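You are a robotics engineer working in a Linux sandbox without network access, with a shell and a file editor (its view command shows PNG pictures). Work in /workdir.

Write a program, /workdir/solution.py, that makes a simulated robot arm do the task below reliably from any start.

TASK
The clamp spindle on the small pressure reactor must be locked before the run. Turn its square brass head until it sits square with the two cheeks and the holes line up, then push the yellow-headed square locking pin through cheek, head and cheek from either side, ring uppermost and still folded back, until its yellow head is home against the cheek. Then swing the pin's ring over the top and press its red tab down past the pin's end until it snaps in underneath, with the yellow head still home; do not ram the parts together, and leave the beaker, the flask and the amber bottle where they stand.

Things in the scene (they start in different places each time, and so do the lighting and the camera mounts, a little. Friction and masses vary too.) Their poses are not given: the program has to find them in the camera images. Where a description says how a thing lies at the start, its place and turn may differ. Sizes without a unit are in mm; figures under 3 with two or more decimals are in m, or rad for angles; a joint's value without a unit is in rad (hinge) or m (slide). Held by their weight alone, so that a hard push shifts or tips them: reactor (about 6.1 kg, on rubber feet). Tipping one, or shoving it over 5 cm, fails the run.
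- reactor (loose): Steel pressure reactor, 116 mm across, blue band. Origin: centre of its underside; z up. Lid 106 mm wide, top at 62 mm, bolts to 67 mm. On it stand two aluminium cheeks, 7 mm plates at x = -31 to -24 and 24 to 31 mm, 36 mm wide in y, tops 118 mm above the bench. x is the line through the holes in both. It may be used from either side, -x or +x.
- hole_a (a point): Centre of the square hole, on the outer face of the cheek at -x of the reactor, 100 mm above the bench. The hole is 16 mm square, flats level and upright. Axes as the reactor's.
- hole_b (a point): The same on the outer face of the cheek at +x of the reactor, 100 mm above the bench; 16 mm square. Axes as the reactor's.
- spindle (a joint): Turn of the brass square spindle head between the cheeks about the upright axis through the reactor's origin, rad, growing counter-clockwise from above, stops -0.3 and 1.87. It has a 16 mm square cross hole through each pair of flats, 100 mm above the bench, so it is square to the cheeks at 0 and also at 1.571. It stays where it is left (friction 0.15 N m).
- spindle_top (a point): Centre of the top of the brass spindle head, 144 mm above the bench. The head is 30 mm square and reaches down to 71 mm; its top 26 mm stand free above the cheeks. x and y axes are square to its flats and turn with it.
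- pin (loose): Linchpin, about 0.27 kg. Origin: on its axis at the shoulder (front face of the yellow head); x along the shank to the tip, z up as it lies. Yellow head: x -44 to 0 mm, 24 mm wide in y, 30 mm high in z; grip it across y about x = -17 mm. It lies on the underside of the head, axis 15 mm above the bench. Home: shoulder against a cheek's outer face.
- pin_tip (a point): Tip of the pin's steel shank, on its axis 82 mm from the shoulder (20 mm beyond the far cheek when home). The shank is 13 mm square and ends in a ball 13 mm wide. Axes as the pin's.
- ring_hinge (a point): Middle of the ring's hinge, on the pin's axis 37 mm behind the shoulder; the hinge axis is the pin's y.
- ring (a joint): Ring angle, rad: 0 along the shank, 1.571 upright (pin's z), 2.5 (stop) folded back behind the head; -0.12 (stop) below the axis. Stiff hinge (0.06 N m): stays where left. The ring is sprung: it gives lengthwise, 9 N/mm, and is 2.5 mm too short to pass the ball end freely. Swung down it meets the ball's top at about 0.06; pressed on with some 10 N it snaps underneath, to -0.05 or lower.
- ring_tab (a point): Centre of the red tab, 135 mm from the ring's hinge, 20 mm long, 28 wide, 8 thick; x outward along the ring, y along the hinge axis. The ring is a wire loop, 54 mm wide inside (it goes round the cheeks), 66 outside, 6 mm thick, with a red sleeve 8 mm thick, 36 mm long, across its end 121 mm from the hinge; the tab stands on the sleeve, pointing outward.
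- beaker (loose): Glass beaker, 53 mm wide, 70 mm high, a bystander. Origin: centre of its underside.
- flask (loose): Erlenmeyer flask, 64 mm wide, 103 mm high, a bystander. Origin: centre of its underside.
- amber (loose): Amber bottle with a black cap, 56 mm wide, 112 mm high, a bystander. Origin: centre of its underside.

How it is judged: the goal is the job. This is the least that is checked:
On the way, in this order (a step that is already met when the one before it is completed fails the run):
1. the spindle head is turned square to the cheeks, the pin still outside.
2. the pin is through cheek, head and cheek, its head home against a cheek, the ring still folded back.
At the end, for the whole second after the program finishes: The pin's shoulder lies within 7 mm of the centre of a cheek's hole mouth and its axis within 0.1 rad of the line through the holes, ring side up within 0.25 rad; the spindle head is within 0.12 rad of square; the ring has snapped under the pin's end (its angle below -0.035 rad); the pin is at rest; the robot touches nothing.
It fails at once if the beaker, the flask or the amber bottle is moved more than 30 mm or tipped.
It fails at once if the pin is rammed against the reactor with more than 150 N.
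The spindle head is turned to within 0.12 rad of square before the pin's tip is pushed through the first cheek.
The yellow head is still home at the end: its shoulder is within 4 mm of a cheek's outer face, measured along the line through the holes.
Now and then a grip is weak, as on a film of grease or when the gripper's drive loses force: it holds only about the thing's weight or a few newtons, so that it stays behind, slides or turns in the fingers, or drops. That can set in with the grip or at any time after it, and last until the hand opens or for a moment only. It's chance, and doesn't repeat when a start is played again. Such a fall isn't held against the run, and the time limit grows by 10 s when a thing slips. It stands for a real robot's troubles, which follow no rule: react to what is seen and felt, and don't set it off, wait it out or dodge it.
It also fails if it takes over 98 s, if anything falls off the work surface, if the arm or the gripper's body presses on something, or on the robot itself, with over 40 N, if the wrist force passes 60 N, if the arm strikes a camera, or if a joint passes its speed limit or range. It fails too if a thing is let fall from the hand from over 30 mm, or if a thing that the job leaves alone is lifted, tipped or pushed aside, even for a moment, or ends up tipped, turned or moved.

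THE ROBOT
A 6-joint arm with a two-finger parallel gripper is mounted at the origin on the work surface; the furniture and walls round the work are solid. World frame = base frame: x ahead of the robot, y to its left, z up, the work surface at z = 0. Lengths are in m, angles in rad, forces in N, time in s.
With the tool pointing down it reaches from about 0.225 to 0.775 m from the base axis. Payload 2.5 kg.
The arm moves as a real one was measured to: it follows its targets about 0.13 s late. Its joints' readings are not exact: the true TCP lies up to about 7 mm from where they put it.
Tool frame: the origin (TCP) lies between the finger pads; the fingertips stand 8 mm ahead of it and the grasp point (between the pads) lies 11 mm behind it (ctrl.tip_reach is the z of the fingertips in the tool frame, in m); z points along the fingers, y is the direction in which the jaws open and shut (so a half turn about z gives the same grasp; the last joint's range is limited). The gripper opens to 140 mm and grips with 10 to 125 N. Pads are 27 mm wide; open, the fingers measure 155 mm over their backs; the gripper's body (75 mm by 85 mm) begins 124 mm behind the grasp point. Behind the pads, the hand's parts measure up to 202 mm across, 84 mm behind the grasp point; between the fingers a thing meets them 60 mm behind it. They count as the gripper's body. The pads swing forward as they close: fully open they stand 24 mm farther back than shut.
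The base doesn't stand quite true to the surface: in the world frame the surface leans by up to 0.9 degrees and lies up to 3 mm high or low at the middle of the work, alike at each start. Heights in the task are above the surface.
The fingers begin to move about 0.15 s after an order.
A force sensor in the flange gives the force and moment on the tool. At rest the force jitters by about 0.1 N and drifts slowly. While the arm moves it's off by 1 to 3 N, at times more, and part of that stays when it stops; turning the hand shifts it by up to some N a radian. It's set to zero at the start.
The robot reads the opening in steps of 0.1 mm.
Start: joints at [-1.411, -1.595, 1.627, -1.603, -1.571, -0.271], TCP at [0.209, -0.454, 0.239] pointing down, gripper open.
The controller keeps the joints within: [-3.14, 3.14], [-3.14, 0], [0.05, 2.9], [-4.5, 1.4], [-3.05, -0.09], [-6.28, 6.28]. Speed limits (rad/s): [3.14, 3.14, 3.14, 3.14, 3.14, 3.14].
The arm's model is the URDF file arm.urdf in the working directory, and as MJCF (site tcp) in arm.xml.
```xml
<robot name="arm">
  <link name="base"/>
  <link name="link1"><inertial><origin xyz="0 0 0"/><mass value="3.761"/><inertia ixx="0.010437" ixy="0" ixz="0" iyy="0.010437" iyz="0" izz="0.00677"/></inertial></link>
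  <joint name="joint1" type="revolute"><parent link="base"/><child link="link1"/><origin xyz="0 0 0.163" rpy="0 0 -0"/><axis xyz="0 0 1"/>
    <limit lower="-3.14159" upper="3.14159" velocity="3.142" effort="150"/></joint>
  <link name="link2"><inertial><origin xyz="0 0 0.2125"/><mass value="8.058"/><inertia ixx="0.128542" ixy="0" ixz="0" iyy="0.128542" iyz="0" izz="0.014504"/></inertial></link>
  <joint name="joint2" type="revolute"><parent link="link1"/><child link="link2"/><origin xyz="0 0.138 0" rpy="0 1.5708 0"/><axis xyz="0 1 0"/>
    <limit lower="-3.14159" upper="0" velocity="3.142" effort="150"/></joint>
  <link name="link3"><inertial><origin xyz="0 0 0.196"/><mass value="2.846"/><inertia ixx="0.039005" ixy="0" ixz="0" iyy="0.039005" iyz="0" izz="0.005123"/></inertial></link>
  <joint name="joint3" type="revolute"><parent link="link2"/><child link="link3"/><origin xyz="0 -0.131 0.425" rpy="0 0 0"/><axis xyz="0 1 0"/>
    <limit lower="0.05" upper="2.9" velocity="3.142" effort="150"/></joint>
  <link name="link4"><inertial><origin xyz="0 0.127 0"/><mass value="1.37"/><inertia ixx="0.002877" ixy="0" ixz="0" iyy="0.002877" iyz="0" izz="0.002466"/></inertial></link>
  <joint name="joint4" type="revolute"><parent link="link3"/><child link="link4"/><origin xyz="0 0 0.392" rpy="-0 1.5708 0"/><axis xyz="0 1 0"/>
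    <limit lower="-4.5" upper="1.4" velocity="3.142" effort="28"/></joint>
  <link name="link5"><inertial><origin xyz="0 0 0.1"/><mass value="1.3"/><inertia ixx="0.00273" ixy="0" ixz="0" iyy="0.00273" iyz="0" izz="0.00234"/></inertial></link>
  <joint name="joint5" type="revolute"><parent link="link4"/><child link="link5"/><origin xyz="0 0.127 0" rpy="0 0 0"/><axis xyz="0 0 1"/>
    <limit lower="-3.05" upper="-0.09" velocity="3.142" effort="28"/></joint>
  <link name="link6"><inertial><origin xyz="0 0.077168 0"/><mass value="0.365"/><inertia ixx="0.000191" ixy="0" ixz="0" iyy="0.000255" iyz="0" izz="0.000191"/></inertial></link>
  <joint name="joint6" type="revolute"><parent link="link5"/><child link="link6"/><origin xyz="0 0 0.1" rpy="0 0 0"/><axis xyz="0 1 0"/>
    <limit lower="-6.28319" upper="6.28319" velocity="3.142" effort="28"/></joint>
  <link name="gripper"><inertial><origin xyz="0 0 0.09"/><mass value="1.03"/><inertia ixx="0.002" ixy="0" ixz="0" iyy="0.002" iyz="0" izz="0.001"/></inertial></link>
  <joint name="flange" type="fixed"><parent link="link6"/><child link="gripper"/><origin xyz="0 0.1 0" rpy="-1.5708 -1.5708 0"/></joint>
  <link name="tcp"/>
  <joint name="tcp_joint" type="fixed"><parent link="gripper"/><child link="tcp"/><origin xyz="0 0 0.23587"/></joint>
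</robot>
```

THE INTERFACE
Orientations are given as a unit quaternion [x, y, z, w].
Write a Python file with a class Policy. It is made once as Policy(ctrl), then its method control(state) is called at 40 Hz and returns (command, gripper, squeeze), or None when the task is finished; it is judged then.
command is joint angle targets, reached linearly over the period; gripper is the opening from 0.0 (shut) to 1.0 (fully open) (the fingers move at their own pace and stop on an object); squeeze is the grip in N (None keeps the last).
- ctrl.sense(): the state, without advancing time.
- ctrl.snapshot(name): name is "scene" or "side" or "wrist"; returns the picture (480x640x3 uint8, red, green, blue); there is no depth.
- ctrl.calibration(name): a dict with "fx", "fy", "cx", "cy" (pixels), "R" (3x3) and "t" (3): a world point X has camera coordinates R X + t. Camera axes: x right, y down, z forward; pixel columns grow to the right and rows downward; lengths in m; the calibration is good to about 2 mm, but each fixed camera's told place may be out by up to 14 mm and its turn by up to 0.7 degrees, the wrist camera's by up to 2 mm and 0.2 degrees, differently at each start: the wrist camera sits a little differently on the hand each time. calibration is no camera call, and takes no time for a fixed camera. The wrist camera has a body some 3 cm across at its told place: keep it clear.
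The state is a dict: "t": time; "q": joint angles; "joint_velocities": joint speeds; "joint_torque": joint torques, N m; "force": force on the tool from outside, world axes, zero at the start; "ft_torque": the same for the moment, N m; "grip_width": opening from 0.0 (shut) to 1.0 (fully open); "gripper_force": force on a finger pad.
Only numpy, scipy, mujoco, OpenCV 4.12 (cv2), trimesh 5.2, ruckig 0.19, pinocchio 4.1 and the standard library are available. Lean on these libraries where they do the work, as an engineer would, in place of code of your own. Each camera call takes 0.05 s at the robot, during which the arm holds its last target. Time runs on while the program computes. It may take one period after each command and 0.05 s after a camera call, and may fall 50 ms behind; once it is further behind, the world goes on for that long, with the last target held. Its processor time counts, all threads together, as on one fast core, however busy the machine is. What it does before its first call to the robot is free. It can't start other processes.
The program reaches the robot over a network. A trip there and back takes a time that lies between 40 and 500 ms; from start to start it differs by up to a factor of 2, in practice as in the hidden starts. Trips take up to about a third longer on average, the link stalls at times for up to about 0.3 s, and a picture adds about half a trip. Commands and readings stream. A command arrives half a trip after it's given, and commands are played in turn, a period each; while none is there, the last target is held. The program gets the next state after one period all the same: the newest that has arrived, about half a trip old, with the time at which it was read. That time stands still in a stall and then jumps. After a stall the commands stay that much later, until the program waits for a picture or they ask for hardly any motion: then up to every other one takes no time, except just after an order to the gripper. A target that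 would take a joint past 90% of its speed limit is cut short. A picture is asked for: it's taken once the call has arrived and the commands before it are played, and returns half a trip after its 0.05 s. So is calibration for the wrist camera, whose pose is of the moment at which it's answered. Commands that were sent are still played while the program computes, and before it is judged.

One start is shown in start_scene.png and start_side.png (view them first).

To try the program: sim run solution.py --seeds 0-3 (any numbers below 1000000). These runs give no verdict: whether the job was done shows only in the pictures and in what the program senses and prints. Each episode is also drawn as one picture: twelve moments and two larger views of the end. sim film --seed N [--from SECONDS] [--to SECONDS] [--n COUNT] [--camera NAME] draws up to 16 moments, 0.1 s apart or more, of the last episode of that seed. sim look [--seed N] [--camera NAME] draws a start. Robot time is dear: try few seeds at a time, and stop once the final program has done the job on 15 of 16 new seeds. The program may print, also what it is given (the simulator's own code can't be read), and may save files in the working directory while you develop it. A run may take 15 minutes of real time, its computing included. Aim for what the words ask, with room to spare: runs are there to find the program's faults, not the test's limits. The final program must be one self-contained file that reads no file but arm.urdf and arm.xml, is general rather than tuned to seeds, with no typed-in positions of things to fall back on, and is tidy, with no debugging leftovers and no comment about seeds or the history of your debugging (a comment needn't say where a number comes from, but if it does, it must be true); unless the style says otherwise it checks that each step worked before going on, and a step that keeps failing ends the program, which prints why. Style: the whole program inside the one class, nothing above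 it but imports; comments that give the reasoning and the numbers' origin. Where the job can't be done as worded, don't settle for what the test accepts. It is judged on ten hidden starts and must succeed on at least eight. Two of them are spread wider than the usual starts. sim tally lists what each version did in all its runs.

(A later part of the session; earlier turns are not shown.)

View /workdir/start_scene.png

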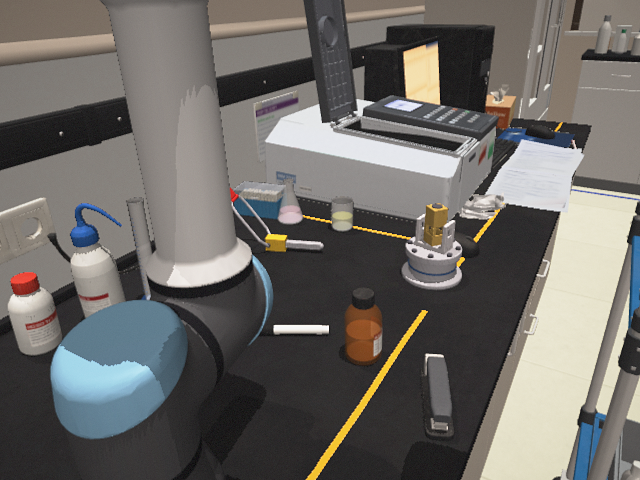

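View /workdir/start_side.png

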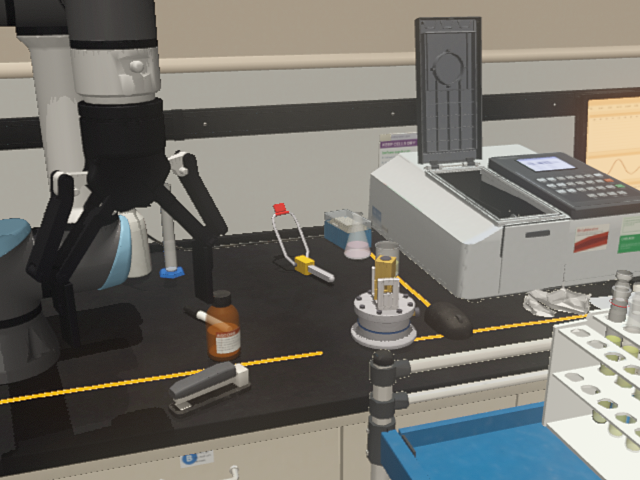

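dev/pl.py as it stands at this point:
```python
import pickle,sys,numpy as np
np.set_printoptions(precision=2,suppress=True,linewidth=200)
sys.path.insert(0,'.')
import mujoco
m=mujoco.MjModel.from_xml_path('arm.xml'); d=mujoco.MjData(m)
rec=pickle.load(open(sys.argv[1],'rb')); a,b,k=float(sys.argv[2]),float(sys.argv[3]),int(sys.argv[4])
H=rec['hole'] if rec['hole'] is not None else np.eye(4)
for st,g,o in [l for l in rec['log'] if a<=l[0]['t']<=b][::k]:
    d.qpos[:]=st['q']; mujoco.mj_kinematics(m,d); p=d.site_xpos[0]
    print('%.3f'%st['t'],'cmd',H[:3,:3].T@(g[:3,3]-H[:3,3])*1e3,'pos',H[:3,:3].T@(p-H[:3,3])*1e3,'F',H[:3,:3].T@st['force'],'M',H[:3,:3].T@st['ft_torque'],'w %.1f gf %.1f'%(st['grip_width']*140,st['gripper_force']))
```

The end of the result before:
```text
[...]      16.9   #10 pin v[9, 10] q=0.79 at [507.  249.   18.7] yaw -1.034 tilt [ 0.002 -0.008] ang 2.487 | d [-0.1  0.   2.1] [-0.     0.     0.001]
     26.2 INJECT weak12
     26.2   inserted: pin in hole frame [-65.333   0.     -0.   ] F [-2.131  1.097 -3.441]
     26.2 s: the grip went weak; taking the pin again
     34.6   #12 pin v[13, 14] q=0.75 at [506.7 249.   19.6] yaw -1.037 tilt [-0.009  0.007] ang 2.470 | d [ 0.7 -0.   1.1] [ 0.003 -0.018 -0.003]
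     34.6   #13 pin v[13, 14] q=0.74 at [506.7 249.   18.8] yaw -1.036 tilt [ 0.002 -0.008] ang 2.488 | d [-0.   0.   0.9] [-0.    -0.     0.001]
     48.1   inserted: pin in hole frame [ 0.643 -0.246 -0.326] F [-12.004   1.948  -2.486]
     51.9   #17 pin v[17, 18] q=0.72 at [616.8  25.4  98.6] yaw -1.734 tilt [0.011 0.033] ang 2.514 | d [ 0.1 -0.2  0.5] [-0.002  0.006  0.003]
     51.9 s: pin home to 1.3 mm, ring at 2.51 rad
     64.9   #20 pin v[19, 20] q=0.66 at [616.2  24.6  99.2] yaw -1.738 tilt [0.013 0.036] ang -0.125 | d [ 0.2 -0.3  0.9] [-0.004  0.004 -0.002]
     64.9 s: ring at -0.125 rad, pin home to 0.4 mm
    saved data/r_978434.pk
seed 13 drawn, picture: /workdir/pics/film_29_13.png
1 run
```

```bash
cd /workdir; cp data/r_073634.pk data/multi8.pk; python - <<'E'
import pickle,numpy as np
r=pickle.load(open('data/multi8.pk','rb'))
print([(round(l[0]['t'],2),round(float(np.linalg.norm(l[0]['force'])))) for l in r['log'] if np.linalg.norm(l[0]['force'])>14])
E
python dev/pl.py data/multi8.pk 24 30 5; echo; python dev/pl.py data/multi8.pk 54 58 4; echo;  python dev/pl.py data/multi8.pk 64.5 70 5; sim film --seed 8 --from 49 --to 59 --n 12 --camera scene
```

```text
[(8.84, 22), (28.35, 14), (28.37, 17), (28.4, 22), (28.43, 26), (28.45, 30), (28.48, 32), (28.51, 31), (28.52, 21), (68.46, 14), (68.49, 20), (68.52, 25), (68.54, 29), (68.57, 33), (68.59, 37), (68.62, 38), (68.64, 23), (86.22, 14), (86.26, 16), (86.28, 16), (86.3, 16)]
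24.008 cmd [-106.91    0.69   -0.1 ] pos [-106.98    0.47   -0.26] F [-0.5  -0.52 -2.18] M [ 0.03 -0.02  0.01] w 22.1 gf 45.8
24.133 cmd [-106.91    0.69   -0.1 ] pos [-106.97    0.51   -0.32] F [-0.5  -0.25 -2.37] M [ 0.03 -0.01  0.  ] w 22.1 gf 45.8
24.450 cmd [-106.91    0.88    0.14] pos [-106.97    0.51   -0.33] F [-0.6  -0.32 -2.13] M [ 0.05 -0.01  0.  ] w 22.1 gf 45.5
24.583 cmd [-107.04    1.05    0.35] pos [-106.98    0.52   -0.32] F [-0.74 -0.28 -1.98] M [0.   0.05 0.01] w 21.6 gf 52.2
24.700 cmd [-108.3     1.05    0.35] pos [-107.      0.73   -0.07] F [-0.58 -0.41 -2.39] M [ 0.03 -0.02  0.01] w 19.1 gf 104.8
24.825 cmd [-108.82    1.05    0.35] pos [-107.23    0.86    0.09] F [-0.2  -0.23 -2.12] M [ 0.03 -0.04  0.01] w 19.1 gf 104.8
24.958 cmd [-108.84    1.05    2.5 ] pos [-108.31    0.88    0.12] F [-1.19  0.4  -2.49] M [ 0.03 -0.01  0.01] w 19.1 gf 104.8
25.075 cmd [-109.09    1.02   15.78] pos [-108.78    0.85    0.19] F [-1.32  0.15 -2.83] M [ 0.03 -0.03  0.01] w 19.1 gf 104.8
25.200 cmd [-127.02   -1.22   29.25] pos [-108.94    0.68    3.21] F [-0.86 -0.53 -4.02] M [ 0.03 -0.03  0.02] w 19.1 gf 104.8
25.333 cmd [-154.3    -4.63   29.35] pos [-111.23    0.52   16.79] F [ 1.33  0.6  -3.23] M [ 0.06 -0.42  0.03] w 19.1 gf 104.9
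25.450 cmd [-181.58   -8.04   29.08] pos [-127.49   -1.03   26.83] F [-0.52  0.81 -2.59] M [ 0.05 -0.14  0.02] w 19.1 gf 104.9
25.583 cmd [-208.87  -11.45   28.82] pos [-155.04   -4.6    28.85] F [-1.72 -0.19 -3.59] M [ 0.02 -0.02  0.02] w 19.1 gf 104.9
25.700 cmd [-236.15  -14.87   28.55] pos [-180.37   -7.81   28.83] F [-1.59  0.21 -1.97] M [0.02 0.   0.02] w 19.1 gf 104.9
25.833 cmd [-263.44  -18.28   28.28] pos [-209.42  -11.46   28.58] F [-0.66 -0.97 -2.6 ] M [0.01 0.01 0.02] w 19.1 gf 104.9
25.933 cmd [-290.73  -21.69   28.01] pos [-231.23  -14.18   28.37] F [-2.22 -1.42 -1.64] M [0.03 0.02 0.03] w 19.1 gf 104.9
26.058 cmd [-314.09  -24.61   16.93] pos [-258.51  -17.6    28.11] F [-2.21  0.1  -2.08] M [0.01 0.01 0.03] w 19.1 gf 104.9
26.058 cmd [-316.76  -24.95  -10.17] pos [-258.51  -17.6    28.11] F [-2.21  0.1  -2.08] M [0.01 0.01 0.03] w 19.1 gf 104.9
26.325 cmd [-316.5   -24.92  -36.56] pos [-299.79  -23.     26.56] F [-2.33 -0.17 -2.51] M [-0.02 -0.04  0.03] w 19.1 gf 105.0
26.450 cmd [-316.34  -24.9   -53.42] pos [-309.98  -23.68   18.83] F [-3.61 -0.89 -0.01] M [0.02 0.2  0.04] w 19.1 gf 105.0
26.558 cmd [-316.3   -24.9   -57.69] pos [-315.49  -24.53   -0.74] F [-3.99 -2.04 -1.73] M [0.01 0.12 0.06] w 19.1 gf 105.0
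26.700 cmd [-316.3   -24.9   -57.73] pos [-316.39  -24.92  -30.14] F [-4.43 -0.67 -2.71] M [0.02 0.01 0.07] w 19.1 gf 105.0
26.825 cmd [-316.3   -24.9   -57.73] pos [-316.32  -25.29  -49.06] F [-3.31 -0.24 -3.48] M [ 0.03 -0.    0.05] w 19.1 gf 104.9
26.958 cmd [-316.3   -24.9   -57.93] pos [-316.27  -25.27  -56.64] F [-2.42 -0.89 -2.62] M [ 0.03 -0.02  0.03] w 19.1 gf 104.9
27.083 cmd [-316.29  -24.9   -59.13] pos [-316.28  -25.15  -57.82] F [-2.38 -1.33 -2.2 ] M [ 0.02 -0.01  0.05] w 19.1 gf 104.9
27.208 cmd [-316.26  -24.89  -61.4 ] pos [-316.28  -25.09  -58.27] F [-2.7  -0.84 -2.25] M [ 0.03 -0.01  0.05] w 19.1 gf 104.9
27.325 cmd [-316.24  -24.89  -63.9 ] pos [-316.27  -25.06  -59.43] F [-3.71 -0.49 -2.38] M [ 0.03 -0.01  0.06] w 19.1 gf 104.9
27.450 cmd [-316.22  -24.89  -66.4 ] pos [-316.25  -25.09  -61.57] F [-3.04 -1.17 -2.93] M [ 0.01 -0.01  0.05] w 19.1 gf 104.9
27.567 cmd [-316.19  -24.88  -68.9 ] pos [-316.23  -25.1   -63.85] F [-2.96 -1.01 -2.41] M [ 0.02 -0.01  0.06] w 19.1 gf 104.9
27.700 cmd [-316.17  -24.88  -71.4 ] pos [-316.2   -25.09  -66.5 ] F [-2.98 -1.13 -2.25] M [ 0.02 -0.01  0.05] w 19.1 gf 104.9
27.825 cmd [-316.14  -24.88  -73.9 ] pos [-316.18  -25.09  -69.  ] F [-3.14 -0.25 -2.63] M [ 0.03 -0.01  0.05] w 19.1 gf 104.9
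27.950 cmd [-316.12  -24.88  -76.4 ] pos [-316.16  -25.09  -71.5 ] F [-3.25 -1.29 -2.31] M [ 0.02 -0.01  0.06] w 19.1 gf 104.9
28.075 cmd [-316.09  -24.87  -78.9 ] pos [-316.13  -25.08  -74.  ] F [-3.24 -1.07 -1.92] M [ 0.03 -0.    0.06] w 19.1 gf 104.9
28.208 cmd [-316.07  -24.87  -81.2 ] pos [-316.11  -25.09  -76.66] F [-2.73 -1.04 -1.97] M [ 0.02 -0.    0.05] w 19.1 gf 104.9
28.325 cmd [-316.06  -24.87  -82.49] pos [-316.08  -25.08  -78.98] F [-1.56 -2.75  4.64] M [-0.52 -0.28  0.08] w 19.1 gf 105.7
28.450 cmd [-316.04  -24.89  -79.24] pos [-315.99  -23.8   -79.66] F [ 0.58 -6.82 28.73] M [-1.77 -0.52  0.12] w 19.2 gf 108.0
28.567 cmd [-316.04  -24.89  -79.24] pos [-316.09  -23.56  -79.26] F [-2.81  0.94  5.83] M [0.78 0.28 0.02] w 19.1 gf 105.8
28.708 cmd [-316.04  -24.89  -79.24] pos [-316.1   -24.51  -79.07] F [-3.73 -0.01  1.63] M [0.38 0.17 0.05] w 19.1 gf 105.4
28.825 cmd [-316.04  -24.89  -79.24] pos [-316.09  -24.6   -79.05] F [-3.36 -0.06  1.4 ] M [0.4  0.16 0.04] w 19.1 gf 105.4
28.958 cmd [-316.04  -24.89  -79.24] pos [-316.09  -24.62  -79.04] F [-3.36 -0.2   1.27] M [0.39 0.17 0.04] w 19.1 gf 105.4
29.083 cmd [-316.04  -24.89  -79.24] pos [-316.1   -24.62  -79.04] F [-3.49 -0.06  1.46] M [0.41 0.17 0.04] w 19.1 gf 105.4
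29.200 cmd [-316.04  -24.89  -79.24] pos [-316.09  -24.63  -79.05] F [-3.55 -0.52  1.32] M [0.4  0.18 0.04] w 19.1 gf 105.4
29.325 cmd [-316.04  -24.89  -79.05] pos [-316.04  -24.9   -79.25] F [-3.12 -1.06  0.27] M [0.03 0.01 0.05] w 41.8 gf 0.0
29.458 cmd [-316.04  -24.89  -71.31] pos [-316.04  -24.88  -79.24] F [-2.98 -1.14  0.08] M [0.02 0.01 0.06] w 42.0 gf 0.0
29.575 cmd [-316.04  -24.89  -45.87] pos [-316.03  -25.    -78.53] F [-3.09 -1.13 -0.83] M [ 0.03 -0.    0.05] w 42.0 gf 0.0
29.700 cmd [-316.05  -24.89   -9.27] pos [-316.    -25.26  -69.89] F [-2.97 -0.29 -1.06] M [0.01 0.01 0.04] w 42.0 gf 0.0
29.833 cmd [-316.05  -24.88   23.2 ] pos [-316.02  -24.98  -43.52] F [-2.14 -1.06 -0.95] M [ 0.02 -0.01  0.05] w 42.0 gf 0.0
29.950 cmd [-316.05  -24.88   38.85] pos [-316.06  -24.46  -11.13] F [-3.21 -2.    0.37] M [ 0.03 -0.    0.04] w 42.0 gf 0.0

54.017 cmd [-310.83  -27.73  -57.74] pos [-310.76  -27.6   -17.74] F [-2.48 -1.31 -3.  ] M [-0.18 -0.34  0.04] w 20.1 gf 102.5
54.133 cmd [-310.83  -27.73  -57.74] pos [-310.88  -27.94  -39.93] F [-2.73 -0.93 -4.13] M [-0.17 -0.41  0.04] w 20.1 gf 102.4
54.242 cmd [-310.83  -27.73  -57.74] pos [-310.81  -28.2   -52.54] F [-2.8   0.33 -3.72] M [-0.19 -0.41  0.04] w 20.1 gf 102.4
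54.333 cmd [-310.83  -27.73  -57.94] pos [-310.8   -28.13  -56.59] F [-2.51 -0.77 -3.28] M [-0.18 -0.41  0.05] w 20.1 gf 102.4
54.433 cmd [-310.82  -27.73  -58.8 ] pos [-310.81  -28.05  -57.76] F [-2.94 -0.41 -3.17] M [-0.18 -0.39  0.05] w 20.1 gf 102.4
54.542 cmd [-310.81  -27.73  -60.43] pos [-310.8   -27.96  -58.12] F [-2.86 -1.05 -3.22] M [-0.18 -0.38  0.04] w 20.1 gf 102.4
54.633 cmd [-310.79  -27.73  -62.41] pos [-310.79  -27.92  -58.74] F [-2.93 -0.35 -2.9 ] M [-0.17 -0.39  0.06] w 20.1 gf 102.4
54.733 cmd [-310.77  -27.73  -64.41] pos [-310.78  -27.93  -60.09] F [-2.68 -0.72 -2.8 ] M [-0.17 -0.38  0.05] w 20.1 gf 102.4
54.842 cmd [-310.75  -27.72  -66.41] pos [-310.77  -27.94  -62.06] F [-3.02 -1.48 -2.63] M [-0.17 -0.39  0.06] w 20.1 gf 102.4
54.942 cmd [-310.73  -27.72  -68.41] pos [-310.74  -27.95  -64.03] F [-2.57 -0.54 -2.46] M [-0.16 -0.4   0.05] w 20.1 gf 102.4
55.025 cmd [-310.71  -27.72  -70.41] pos [-310.73  -27.95  -65.7 ] F [-2.9  -1.39 -2.19] M [-0.16 -0.38  0.05] w 20.1 gf 102.4
55.133 cmd [-310.69  -27.72  -72.41] pos [-310.71  -27.94  -67.86] F [-2.05 -0.74 -2.49] M [-0.18 -0.38  0.04] w 20.1 gf 102.4
55.217 cmd [-310.67  -27.72  -74.41] pos [-310.69  -27.94  -69.52] F [-3.03 -0.75 -2.36] M [-0.17 -0.38  0.05] w 20.1 gf 102.4
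55.342 cmd [-310.65  -27.71  -76.41] pos [-310.67  -27.95  -72.03] F [-3.25 -0.9  -2.12] M [-0.17 -0.38  0.06] w 20.1 gf 102.4
55.442 cmd [-310.63  -27.71  -78.41] pos [-310.65  -27.94  -74.02] F [-2.7  -1.17 -2.36] M [-0.17 -0.39  0.05] w 20.1 gf 102.4
55.525 cmd [-310.61  -27.71  -80.37] pos [-310.63  -27.94  -75.68] F [-2.57 -1.12 -2.93] M [-0.17 -0.39  0.05] w 20.1 gf 102.4
55.633 cmd [-310.6   -27.71  -81.88] pos [-310.62  -27.93  -77.72] F [-2.4  -0.81 -2.43] M [-0.17 -0.39  0.04] w 20.1 gf 102.4
55.733 cmd [-310.59  -27.71  -82.61] pos [-310.59  -27.94  -79.67] F [-2.74 -0.83 -2.77] M [-0.17 -0.39  0.05] w 20.1 gf 102.4
55.825 cmd [-310.59  -27.71  -82.74] pos [-310.58  -27.96  -81.25] F [-3.11 -0.64 -2.37] M [-0.17 -0.4   0.06] w 20.1 gf 102.4
55.933 cmd [-310.59  -27.71  -82.74] pos [-310.57  -27.96  -82.43] F [-2.6  -0.73 -2.44] M [-0.16 -0.38  0.05] w 20.1 gf 102.4
56.033 cmd [-310.59  -27.71  -82.74] pos [-310.56  -27.96  -82.86] F [-2.64 -0.58 -2.  ] M [-0.16 -0.38  0.05] w 20.1 gf 102.4
56.133 cmd [-310.59  -27.71  -82.74] pos [-310.57  -27.95  -82.95] F [-2.14 -0.59 -2.47] M [-0.17 -0.38  0.04] w 20.1 gf 102.4
56.233 cmd [-310.59  -27.71  -82.74] pos [-310.57  -27.93  -82.96] F [-2.69 -0.47 -2.46] M [-0.17 -0.4   0.04] w 20.1 gf 102.4
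56.333 cmd [-310.59  -27.71  -82.74] pos [-310.56  -27.93  -82.97] F [-2.8  -0.59 -2.61] M [-0.16 -0.39  0.05] w 20.1 gf 102.4
56.375 cmd [-310.59  -27.71  -82.74] pos [-310.55  -27.93  -82.96] F [-2.67 -0.64 -2.46] M [-0.17 -0.39  0.05] w 20.1 gf 102.4
56.375 cmd [-310.59  -27.71  -82.74] pos [-310.55  -27.93  -82.96] F [-2.67 -0.64 -2.46] M [-0.17 -0.39  0.05] w 20.1 gf 102.4
56.633 cmd [-310.51  -27.75  -82.12] pos [-310.59  -27.71  -82.75] F [-2.88 -0.3  -0.03] M [-0.1  -0.26  0.05] w 42.0 gf 0.0
56.733 cmd [-309.58  -28.23  -74.89] pos [-310.59  -27.7   -82.74] F [-2.92 -0.4  -0.19] M [-0.11 -0.26  0.06] w 42.0 gf 0.0
56.817 cmd [-307.15  -29.49  -56.11] pos [-310.59  -27.7   -82.74] F [-3.   -0.35 -0.41] M [-0.11 -0.25  0.05] w 42.0 gf 0.0
56.925 cmd [-303.56  -31.35  -28.31] pos [-310.59  -27.71  -82.71] F [-2.75 -0.21 -0.15] M [-0.1  -0.25  0.05] w 42.0 gf 0.0
57.025 cmd [-299.81  -33.3     0.75] pos [-310.39  -27.98  -81.31] F [-2.47 -0.14 -1.75] M [-0.12 -0.26  0.03] w 42.0 gf 0.0
57.133 cmd [-296.91  -34.81   23.21] pos [-309.2   -28.78  -72.38] F [-2.31 -0.44 -1.97] M [-0.12 -0.26  0.05] w 42.0 gf 0.0
57.217 cmd [-295.5   -35.54   34.12] pos [-307.24  -29.67  -57.33] F [-2.7  -0.33 -1.21] M [-0.12 -0.26  0.05] w 42.0 gf 0.0
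57.333 cmd [-295.26  -35.67   36.01] pos [-303.34  -31.18  -27.06] F [-2.23 -0.92 -0.99] M [-0.1  -0.26  0.04] w 42.0 gf 0.0
57.433 cmd [-295.27  -35.67   36.64] pos [-299.82  -32.64    0.36] F [-1.68  0.25  0.29] M [-0.11 -0.26  0.03] w 42.0 gf 0.0
57.533 cmd [-295.34  -35.67   43.82] pos [-297.16  -33.97   21.36] F [-0.99 -0.66  0.47] M [-0.11 -0.25  0.03] w 42.0 gf 0.0
57.633 cmd [-295.48  -35.69   58.52] pos [-295.79  -34.88   32.13] F [-2.92 -0.72  0.3 ] M [-0.12 -0.27  0.05] w 42.0 gf 0.0
57.733 cmd [-295.61  -35.71   72.31] pos [-295.38  -35.45   35.69] F [-2.33 -1.06 -0.42] M [-0.13 -0.27  0.05] w 42.0 gf 0.0
57.842 cmd [-295.66  -35.71   77.6 ] pos [-295.33  -35.84   41.38] F [-1.95 -0.46 -2.81] M [-0.15 -0.3   0.04] w 42.0 gf 0.0
57.917 cmd [-295.68  -35.71   77.85] pos [-295.4   -35.8    49.85] F [-1.95 -0.89 -1.2 ] M [-0.12 -0.26  0.06] w 42.0 gf 0.0

64.500 cmd [-310.59  -27.66   11.61] pos [-311.15  -27.83  -39.04] F [-2.34  0.4  -2.77] M [ 0.01 -0.01  0.05] w 22.1 gf 45.8
64.625 cmd [-291.08  -24.88   27.64] pos [-311.42  -27.63  -12.51] F [-2.05 -0.96 -4.03] M [-0.05  0.01  0.04] w 22.1 gf 45.8
64.742 cmd [-263.87  -21.02   28.27] pos [-308.67  -27.24   10.11] F [-5.47 -0.12 -1.66] M [-0.06  0.36  0.04] w 22.1 gf 45.8
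64.867 cmd [-236.65  -17.15   28.54] pos [-290.84  -24.42   24.81] F [-4.7  -1.15 -1.25] M [0.01 0.14 0.05] w 22.1 gf 45.8
64.983 cmd [-209.42  -13.28   28.81] pos [-266.82  -21.25   27.62] F [-2.9  -0.34 -2.3 ] M [0.02 0.03 0.04] w 22.1 gf 45.8
65.117 cmd [-182.2    -9.41   29.08] pos [-238.06  -17.23   28.27] F [-2.07 -0.34 -2.55] M [ 0.05 -0.19  0.04] w 22.1 gf 45.8
65.242 cmd [-154.97   -5.54   29.35] pos [-220.12  -14.85   28.46] F [-3.81 -1.29 -2.89] M [-0.03  0.25  0.04] w 22.1 gf 45.4
65.367 cmd [-144.54   -4.05   29.45] pos [-197.43  -11.57   28.72] F [-3.38 -0.41 -3.16] M [0.   0.01 0.02] w 21.6 gf 52.1
65.492 cmd [-152.5    -5.01   29.37] pos [-170.83   -7.72   28.98] F [-1.89 -1.34 -3.23] M [0.01 0.   0.04] w 21.6 gf 52.1
65.625 cmd [-173.42   -7.55   29.16] pos [-148.98   -4.75   29.11] F [ 0.89  0.11 -2.53] M [ 0.07 -0.38  0.03] w 19.1 gf 104.7
65.742 cmd [-200.5   -10.84   28.9 ] pos [-148.48   -4.7    29.1 ] F [ 0.5  -0.34 -2.89] M [ 0.06 -0.26  0.03] w 19.1 gf 104.7
65.875 cmd [-227.8   -14.15   28.63] pos [-163.04   -6.38   28.98] F [-0.52 -1.25 -2.11] M [ 0.04 -0.18  0.02] w 19.1 gf 104.7
65.992 cmd [-255.1   -17.46   28.36] pos [-185.27   -8.98   28.79] F [-0.42  0.26 -2.7 ] M [ 0.02 -0.05  0.02] w 19.1 gf 104.7
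66.125 cmd [-282.39  -20.78   28.09] pos [-213.84  -12.4    28.53] F [-0.64  0.35 -2.33] M [0.02 0.01 0.02] w 19.1 gf 104.7
66.250 cmd [-308.68  -23.97   23.17] pos [-241.07  -15.7    28.28] F [-1.66  0.93 -3.39] M [0.01 0.   0.03] w 19.1 gf 104.7
66.375 cmd [-316.84  -24.96   -1.79] pos [-268.33  -19.01   28.  ] F [-1.37 -0.6  -2.51] M [0.02 0.01 0.03] w 19.1 gf 104.7
66.500 cmd [-316.58  -24.93  -29.02] pos [-295.26  -22.04   26.01] F [-2.32 -1.01 -0.78] M [-0.03  0.16  0.03] w 19.1 gf 104.8
66.600 cmd [-316.38  -24.91  -49.73] pos [-310.6   -23.73   14.59] F [-5.62 -0.01 -1.44] M [-0.01  0.35  0.05] w 19.1 gf 104.8
66.742 cmd [-316.3   -24.9   -57.34] pos [-316.11  -24.73  -13.78] F [-3.27 -1.24 -2.17] M [0.02 0.07 0.04] w 19.1 gf 104.8
66.867 cmd [-316.3   -24.9   -57.73] pos [-316.36  -25.07  -38.24] F [-2.69  0.16 -4.4 ] M [ 0.01 -0.    0.04] w 19.1 gf 104.8
66.992 cmd [-316.3   -24.9   -57.74] pos [-316.28  -25.38  -52.98] F [-2.9  -1.21 -3.79] M [ 0.01 -0.01  0.05] w 19.1 gf 104.8
67.125 cmd [-316.29  -24.9   -58.26] pos [-316.26  -25.25  -57.36] F [-2.85 -0.7  -3.04] M [ 0.01 -0.03  0.05] w 19.1 gf 104.8
67.225 cmd [-316.28  -24.89  -59.96] pos [-316.27  -25.14  -57.89] F [-2.68 -0.27 -2.32] M [ 0.03 -0.02  0.05] w 19.1 gf 104.8
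67.358 cmd [-316.25  -24.89  -62.4 ] pos [-316.27  -25.09  -58.53] F [-2.65 -1.   -2.28] M [ 0.02 -0.02  0.05] w 19.1 gf 104.8
67.500 cmd [-316.23  -24.89  -64.9 ] pos [-316.26  -25.06  -59.96] F [-2.6  -0.87 -3.08] M [ 0.01 -0.02  0.04] w 19.1 gf 104.8
67.617 cmd [-316.21  -24.89  -67.4 ] pos [-316.25  -25.08  -62.04] F [-2.65 -1.25 -2.82] M [ 0.01 -0.02  0.05] w 19.1 gf 104.8
67.742 cmd [-316.18  -24.88  -69.9 ] pos [-316.22  -25.09  -64.51] F [-2.84 -0.24 -2.48] M [ 0.01 -0.01  0.04] w 19.1 gf 104.8
67.867 cmd [-316.16  -24.88  -72.4 ] pos [-316.19  -25.09  -67.01] F [-2.63 -0.52 -1.94] M [ 0.02 -0.01  0.05] w 19.1 gf 104.8
67.992 cmd [-316.13  -24.88  -74.9 ] pos [-316.17  -25.09  -69.5 ] F [-2.97 -0.55 -2.33] M [ 0.02 -0.02  0.04] w 19.1 gf 104.8
68.108 cmd [-316.11  -24.87  -77.4 ] pos [-316.14  -25.09  -71.83] F [-2.93 -0.57 -2.44] M [ 0.02 -0.01  0.05] w 19.1 gf 104.8
68.250 cmd [-316.08  -24.87  -79.88] pos [-316.12  -25.09  -74.67] F [-2.87 -0.57 -2.62] M [ 0.02 -0.01  0.04] w 19.1 gf 104.8
68.367 cmd [-316.07  -24.87  -81.87] pos [-316.1   -25.08  -76.99] F [-3.15 -0.71 -2.64] M [ 0.03 -0.01  0.06] w 19.1 gf 104.8
68.492 cmd [-316.06  -25.05  -78.46] pos [-316.04  -24.45  -78.74] F [-0.27 -5.04 19.06] M [-1.29 -0.37  0.12] w 19.1 gf 106.9
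68.617 cmd [-316.06  -25.05  -78.46] pos [-315.95  -23.21  -79.2 ] F [ 1.45 -8.34 36.77] M [-2.07 -0.62  0.14] w 19.1 gf 108.9
68.742 cmd [-316.06  -25.05  -78.46] pos [-316.15  -24.25  -78.44] F [-2.63 -0.    2.42] M [0.43 0.22 0.03] w 19.1 gf 105.5
68.858 cmd [-316.06  -25.05  -78.46] pos [-316.11  -24.78  -78.34] F [-3.04 -0.54  0.8 ] M [0.32 0.14 0.04] w 19.1 gf 105.3
68.983 cmd [-316.06  -25.05  -78.46] pos [-316.09  -24.84  -78.32] F [-2.72 -0.6   0.93] M [0.35 0.13 0.04] w 19.1 gf 105.3
69.108 cmd [-316.06  -25.05  -78.46] pos [-316.09  -24.86  -78.33] F [-3.   -0.27  0.8 ] M [0.35 0.14 0.03] w 19.1 gf 105.3
69.242 cmd [-316.06  -25.05  -78.46] pos [-316.09  -24.86  -78.32] F [-3.2  -0.28  0.77] M [0.34 0.15 0.05] w 19.1 gf 105.3
69.367 cmd [-316.06  -25.05  -78.46] pos [-316.05  -25.11  -78.5 ] F [-3.05 -1.5  -0.07] M [-0.07 -0.07  0.06] w 31.0 gf 0.1
69.483 cmd [-316.06  -25.05  -76.96] pos [-316.06  -25.06  -78.46] F [-3.06 -0.91 -0.14] M [0.02 0.01 0.06] w 42.0 gf 0.0
69.617 cmd [-316.06  -25.05  -62.53] pos [-316.06  -25.06  -78.43] F [-2.95 -1.14 -0.28] M [ 0.03 -0.    0.06] w 42.0 gf 0.0
69.750 cmd [-316.06  -25.03  -30.9 ] pos [-316.03  -25.31  -75.39] F [-2.58 -0.95 -1.69] M [0.01 0.   0.06] w 42.0 gf 0.0
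69.867 cmd [-316.07  -25.01    5.91] pos [-316.01  -25.39  -61.31] F [-3.08 -0.57 -2.43] M [ 0.01 -0.01  0.06] w 42.0 gf 0.0
70.000 cmd [-316.07  -24.99   32.49] pos [-316.06  -24.88  -29.27] F [-4.19 -0.36 -0.46] M [0.03 0.   0.05] w 42.0 gf 0.0
picture: /workdir/pics/part_0_8.png
```

View /workdir/pics/part_0_8.png

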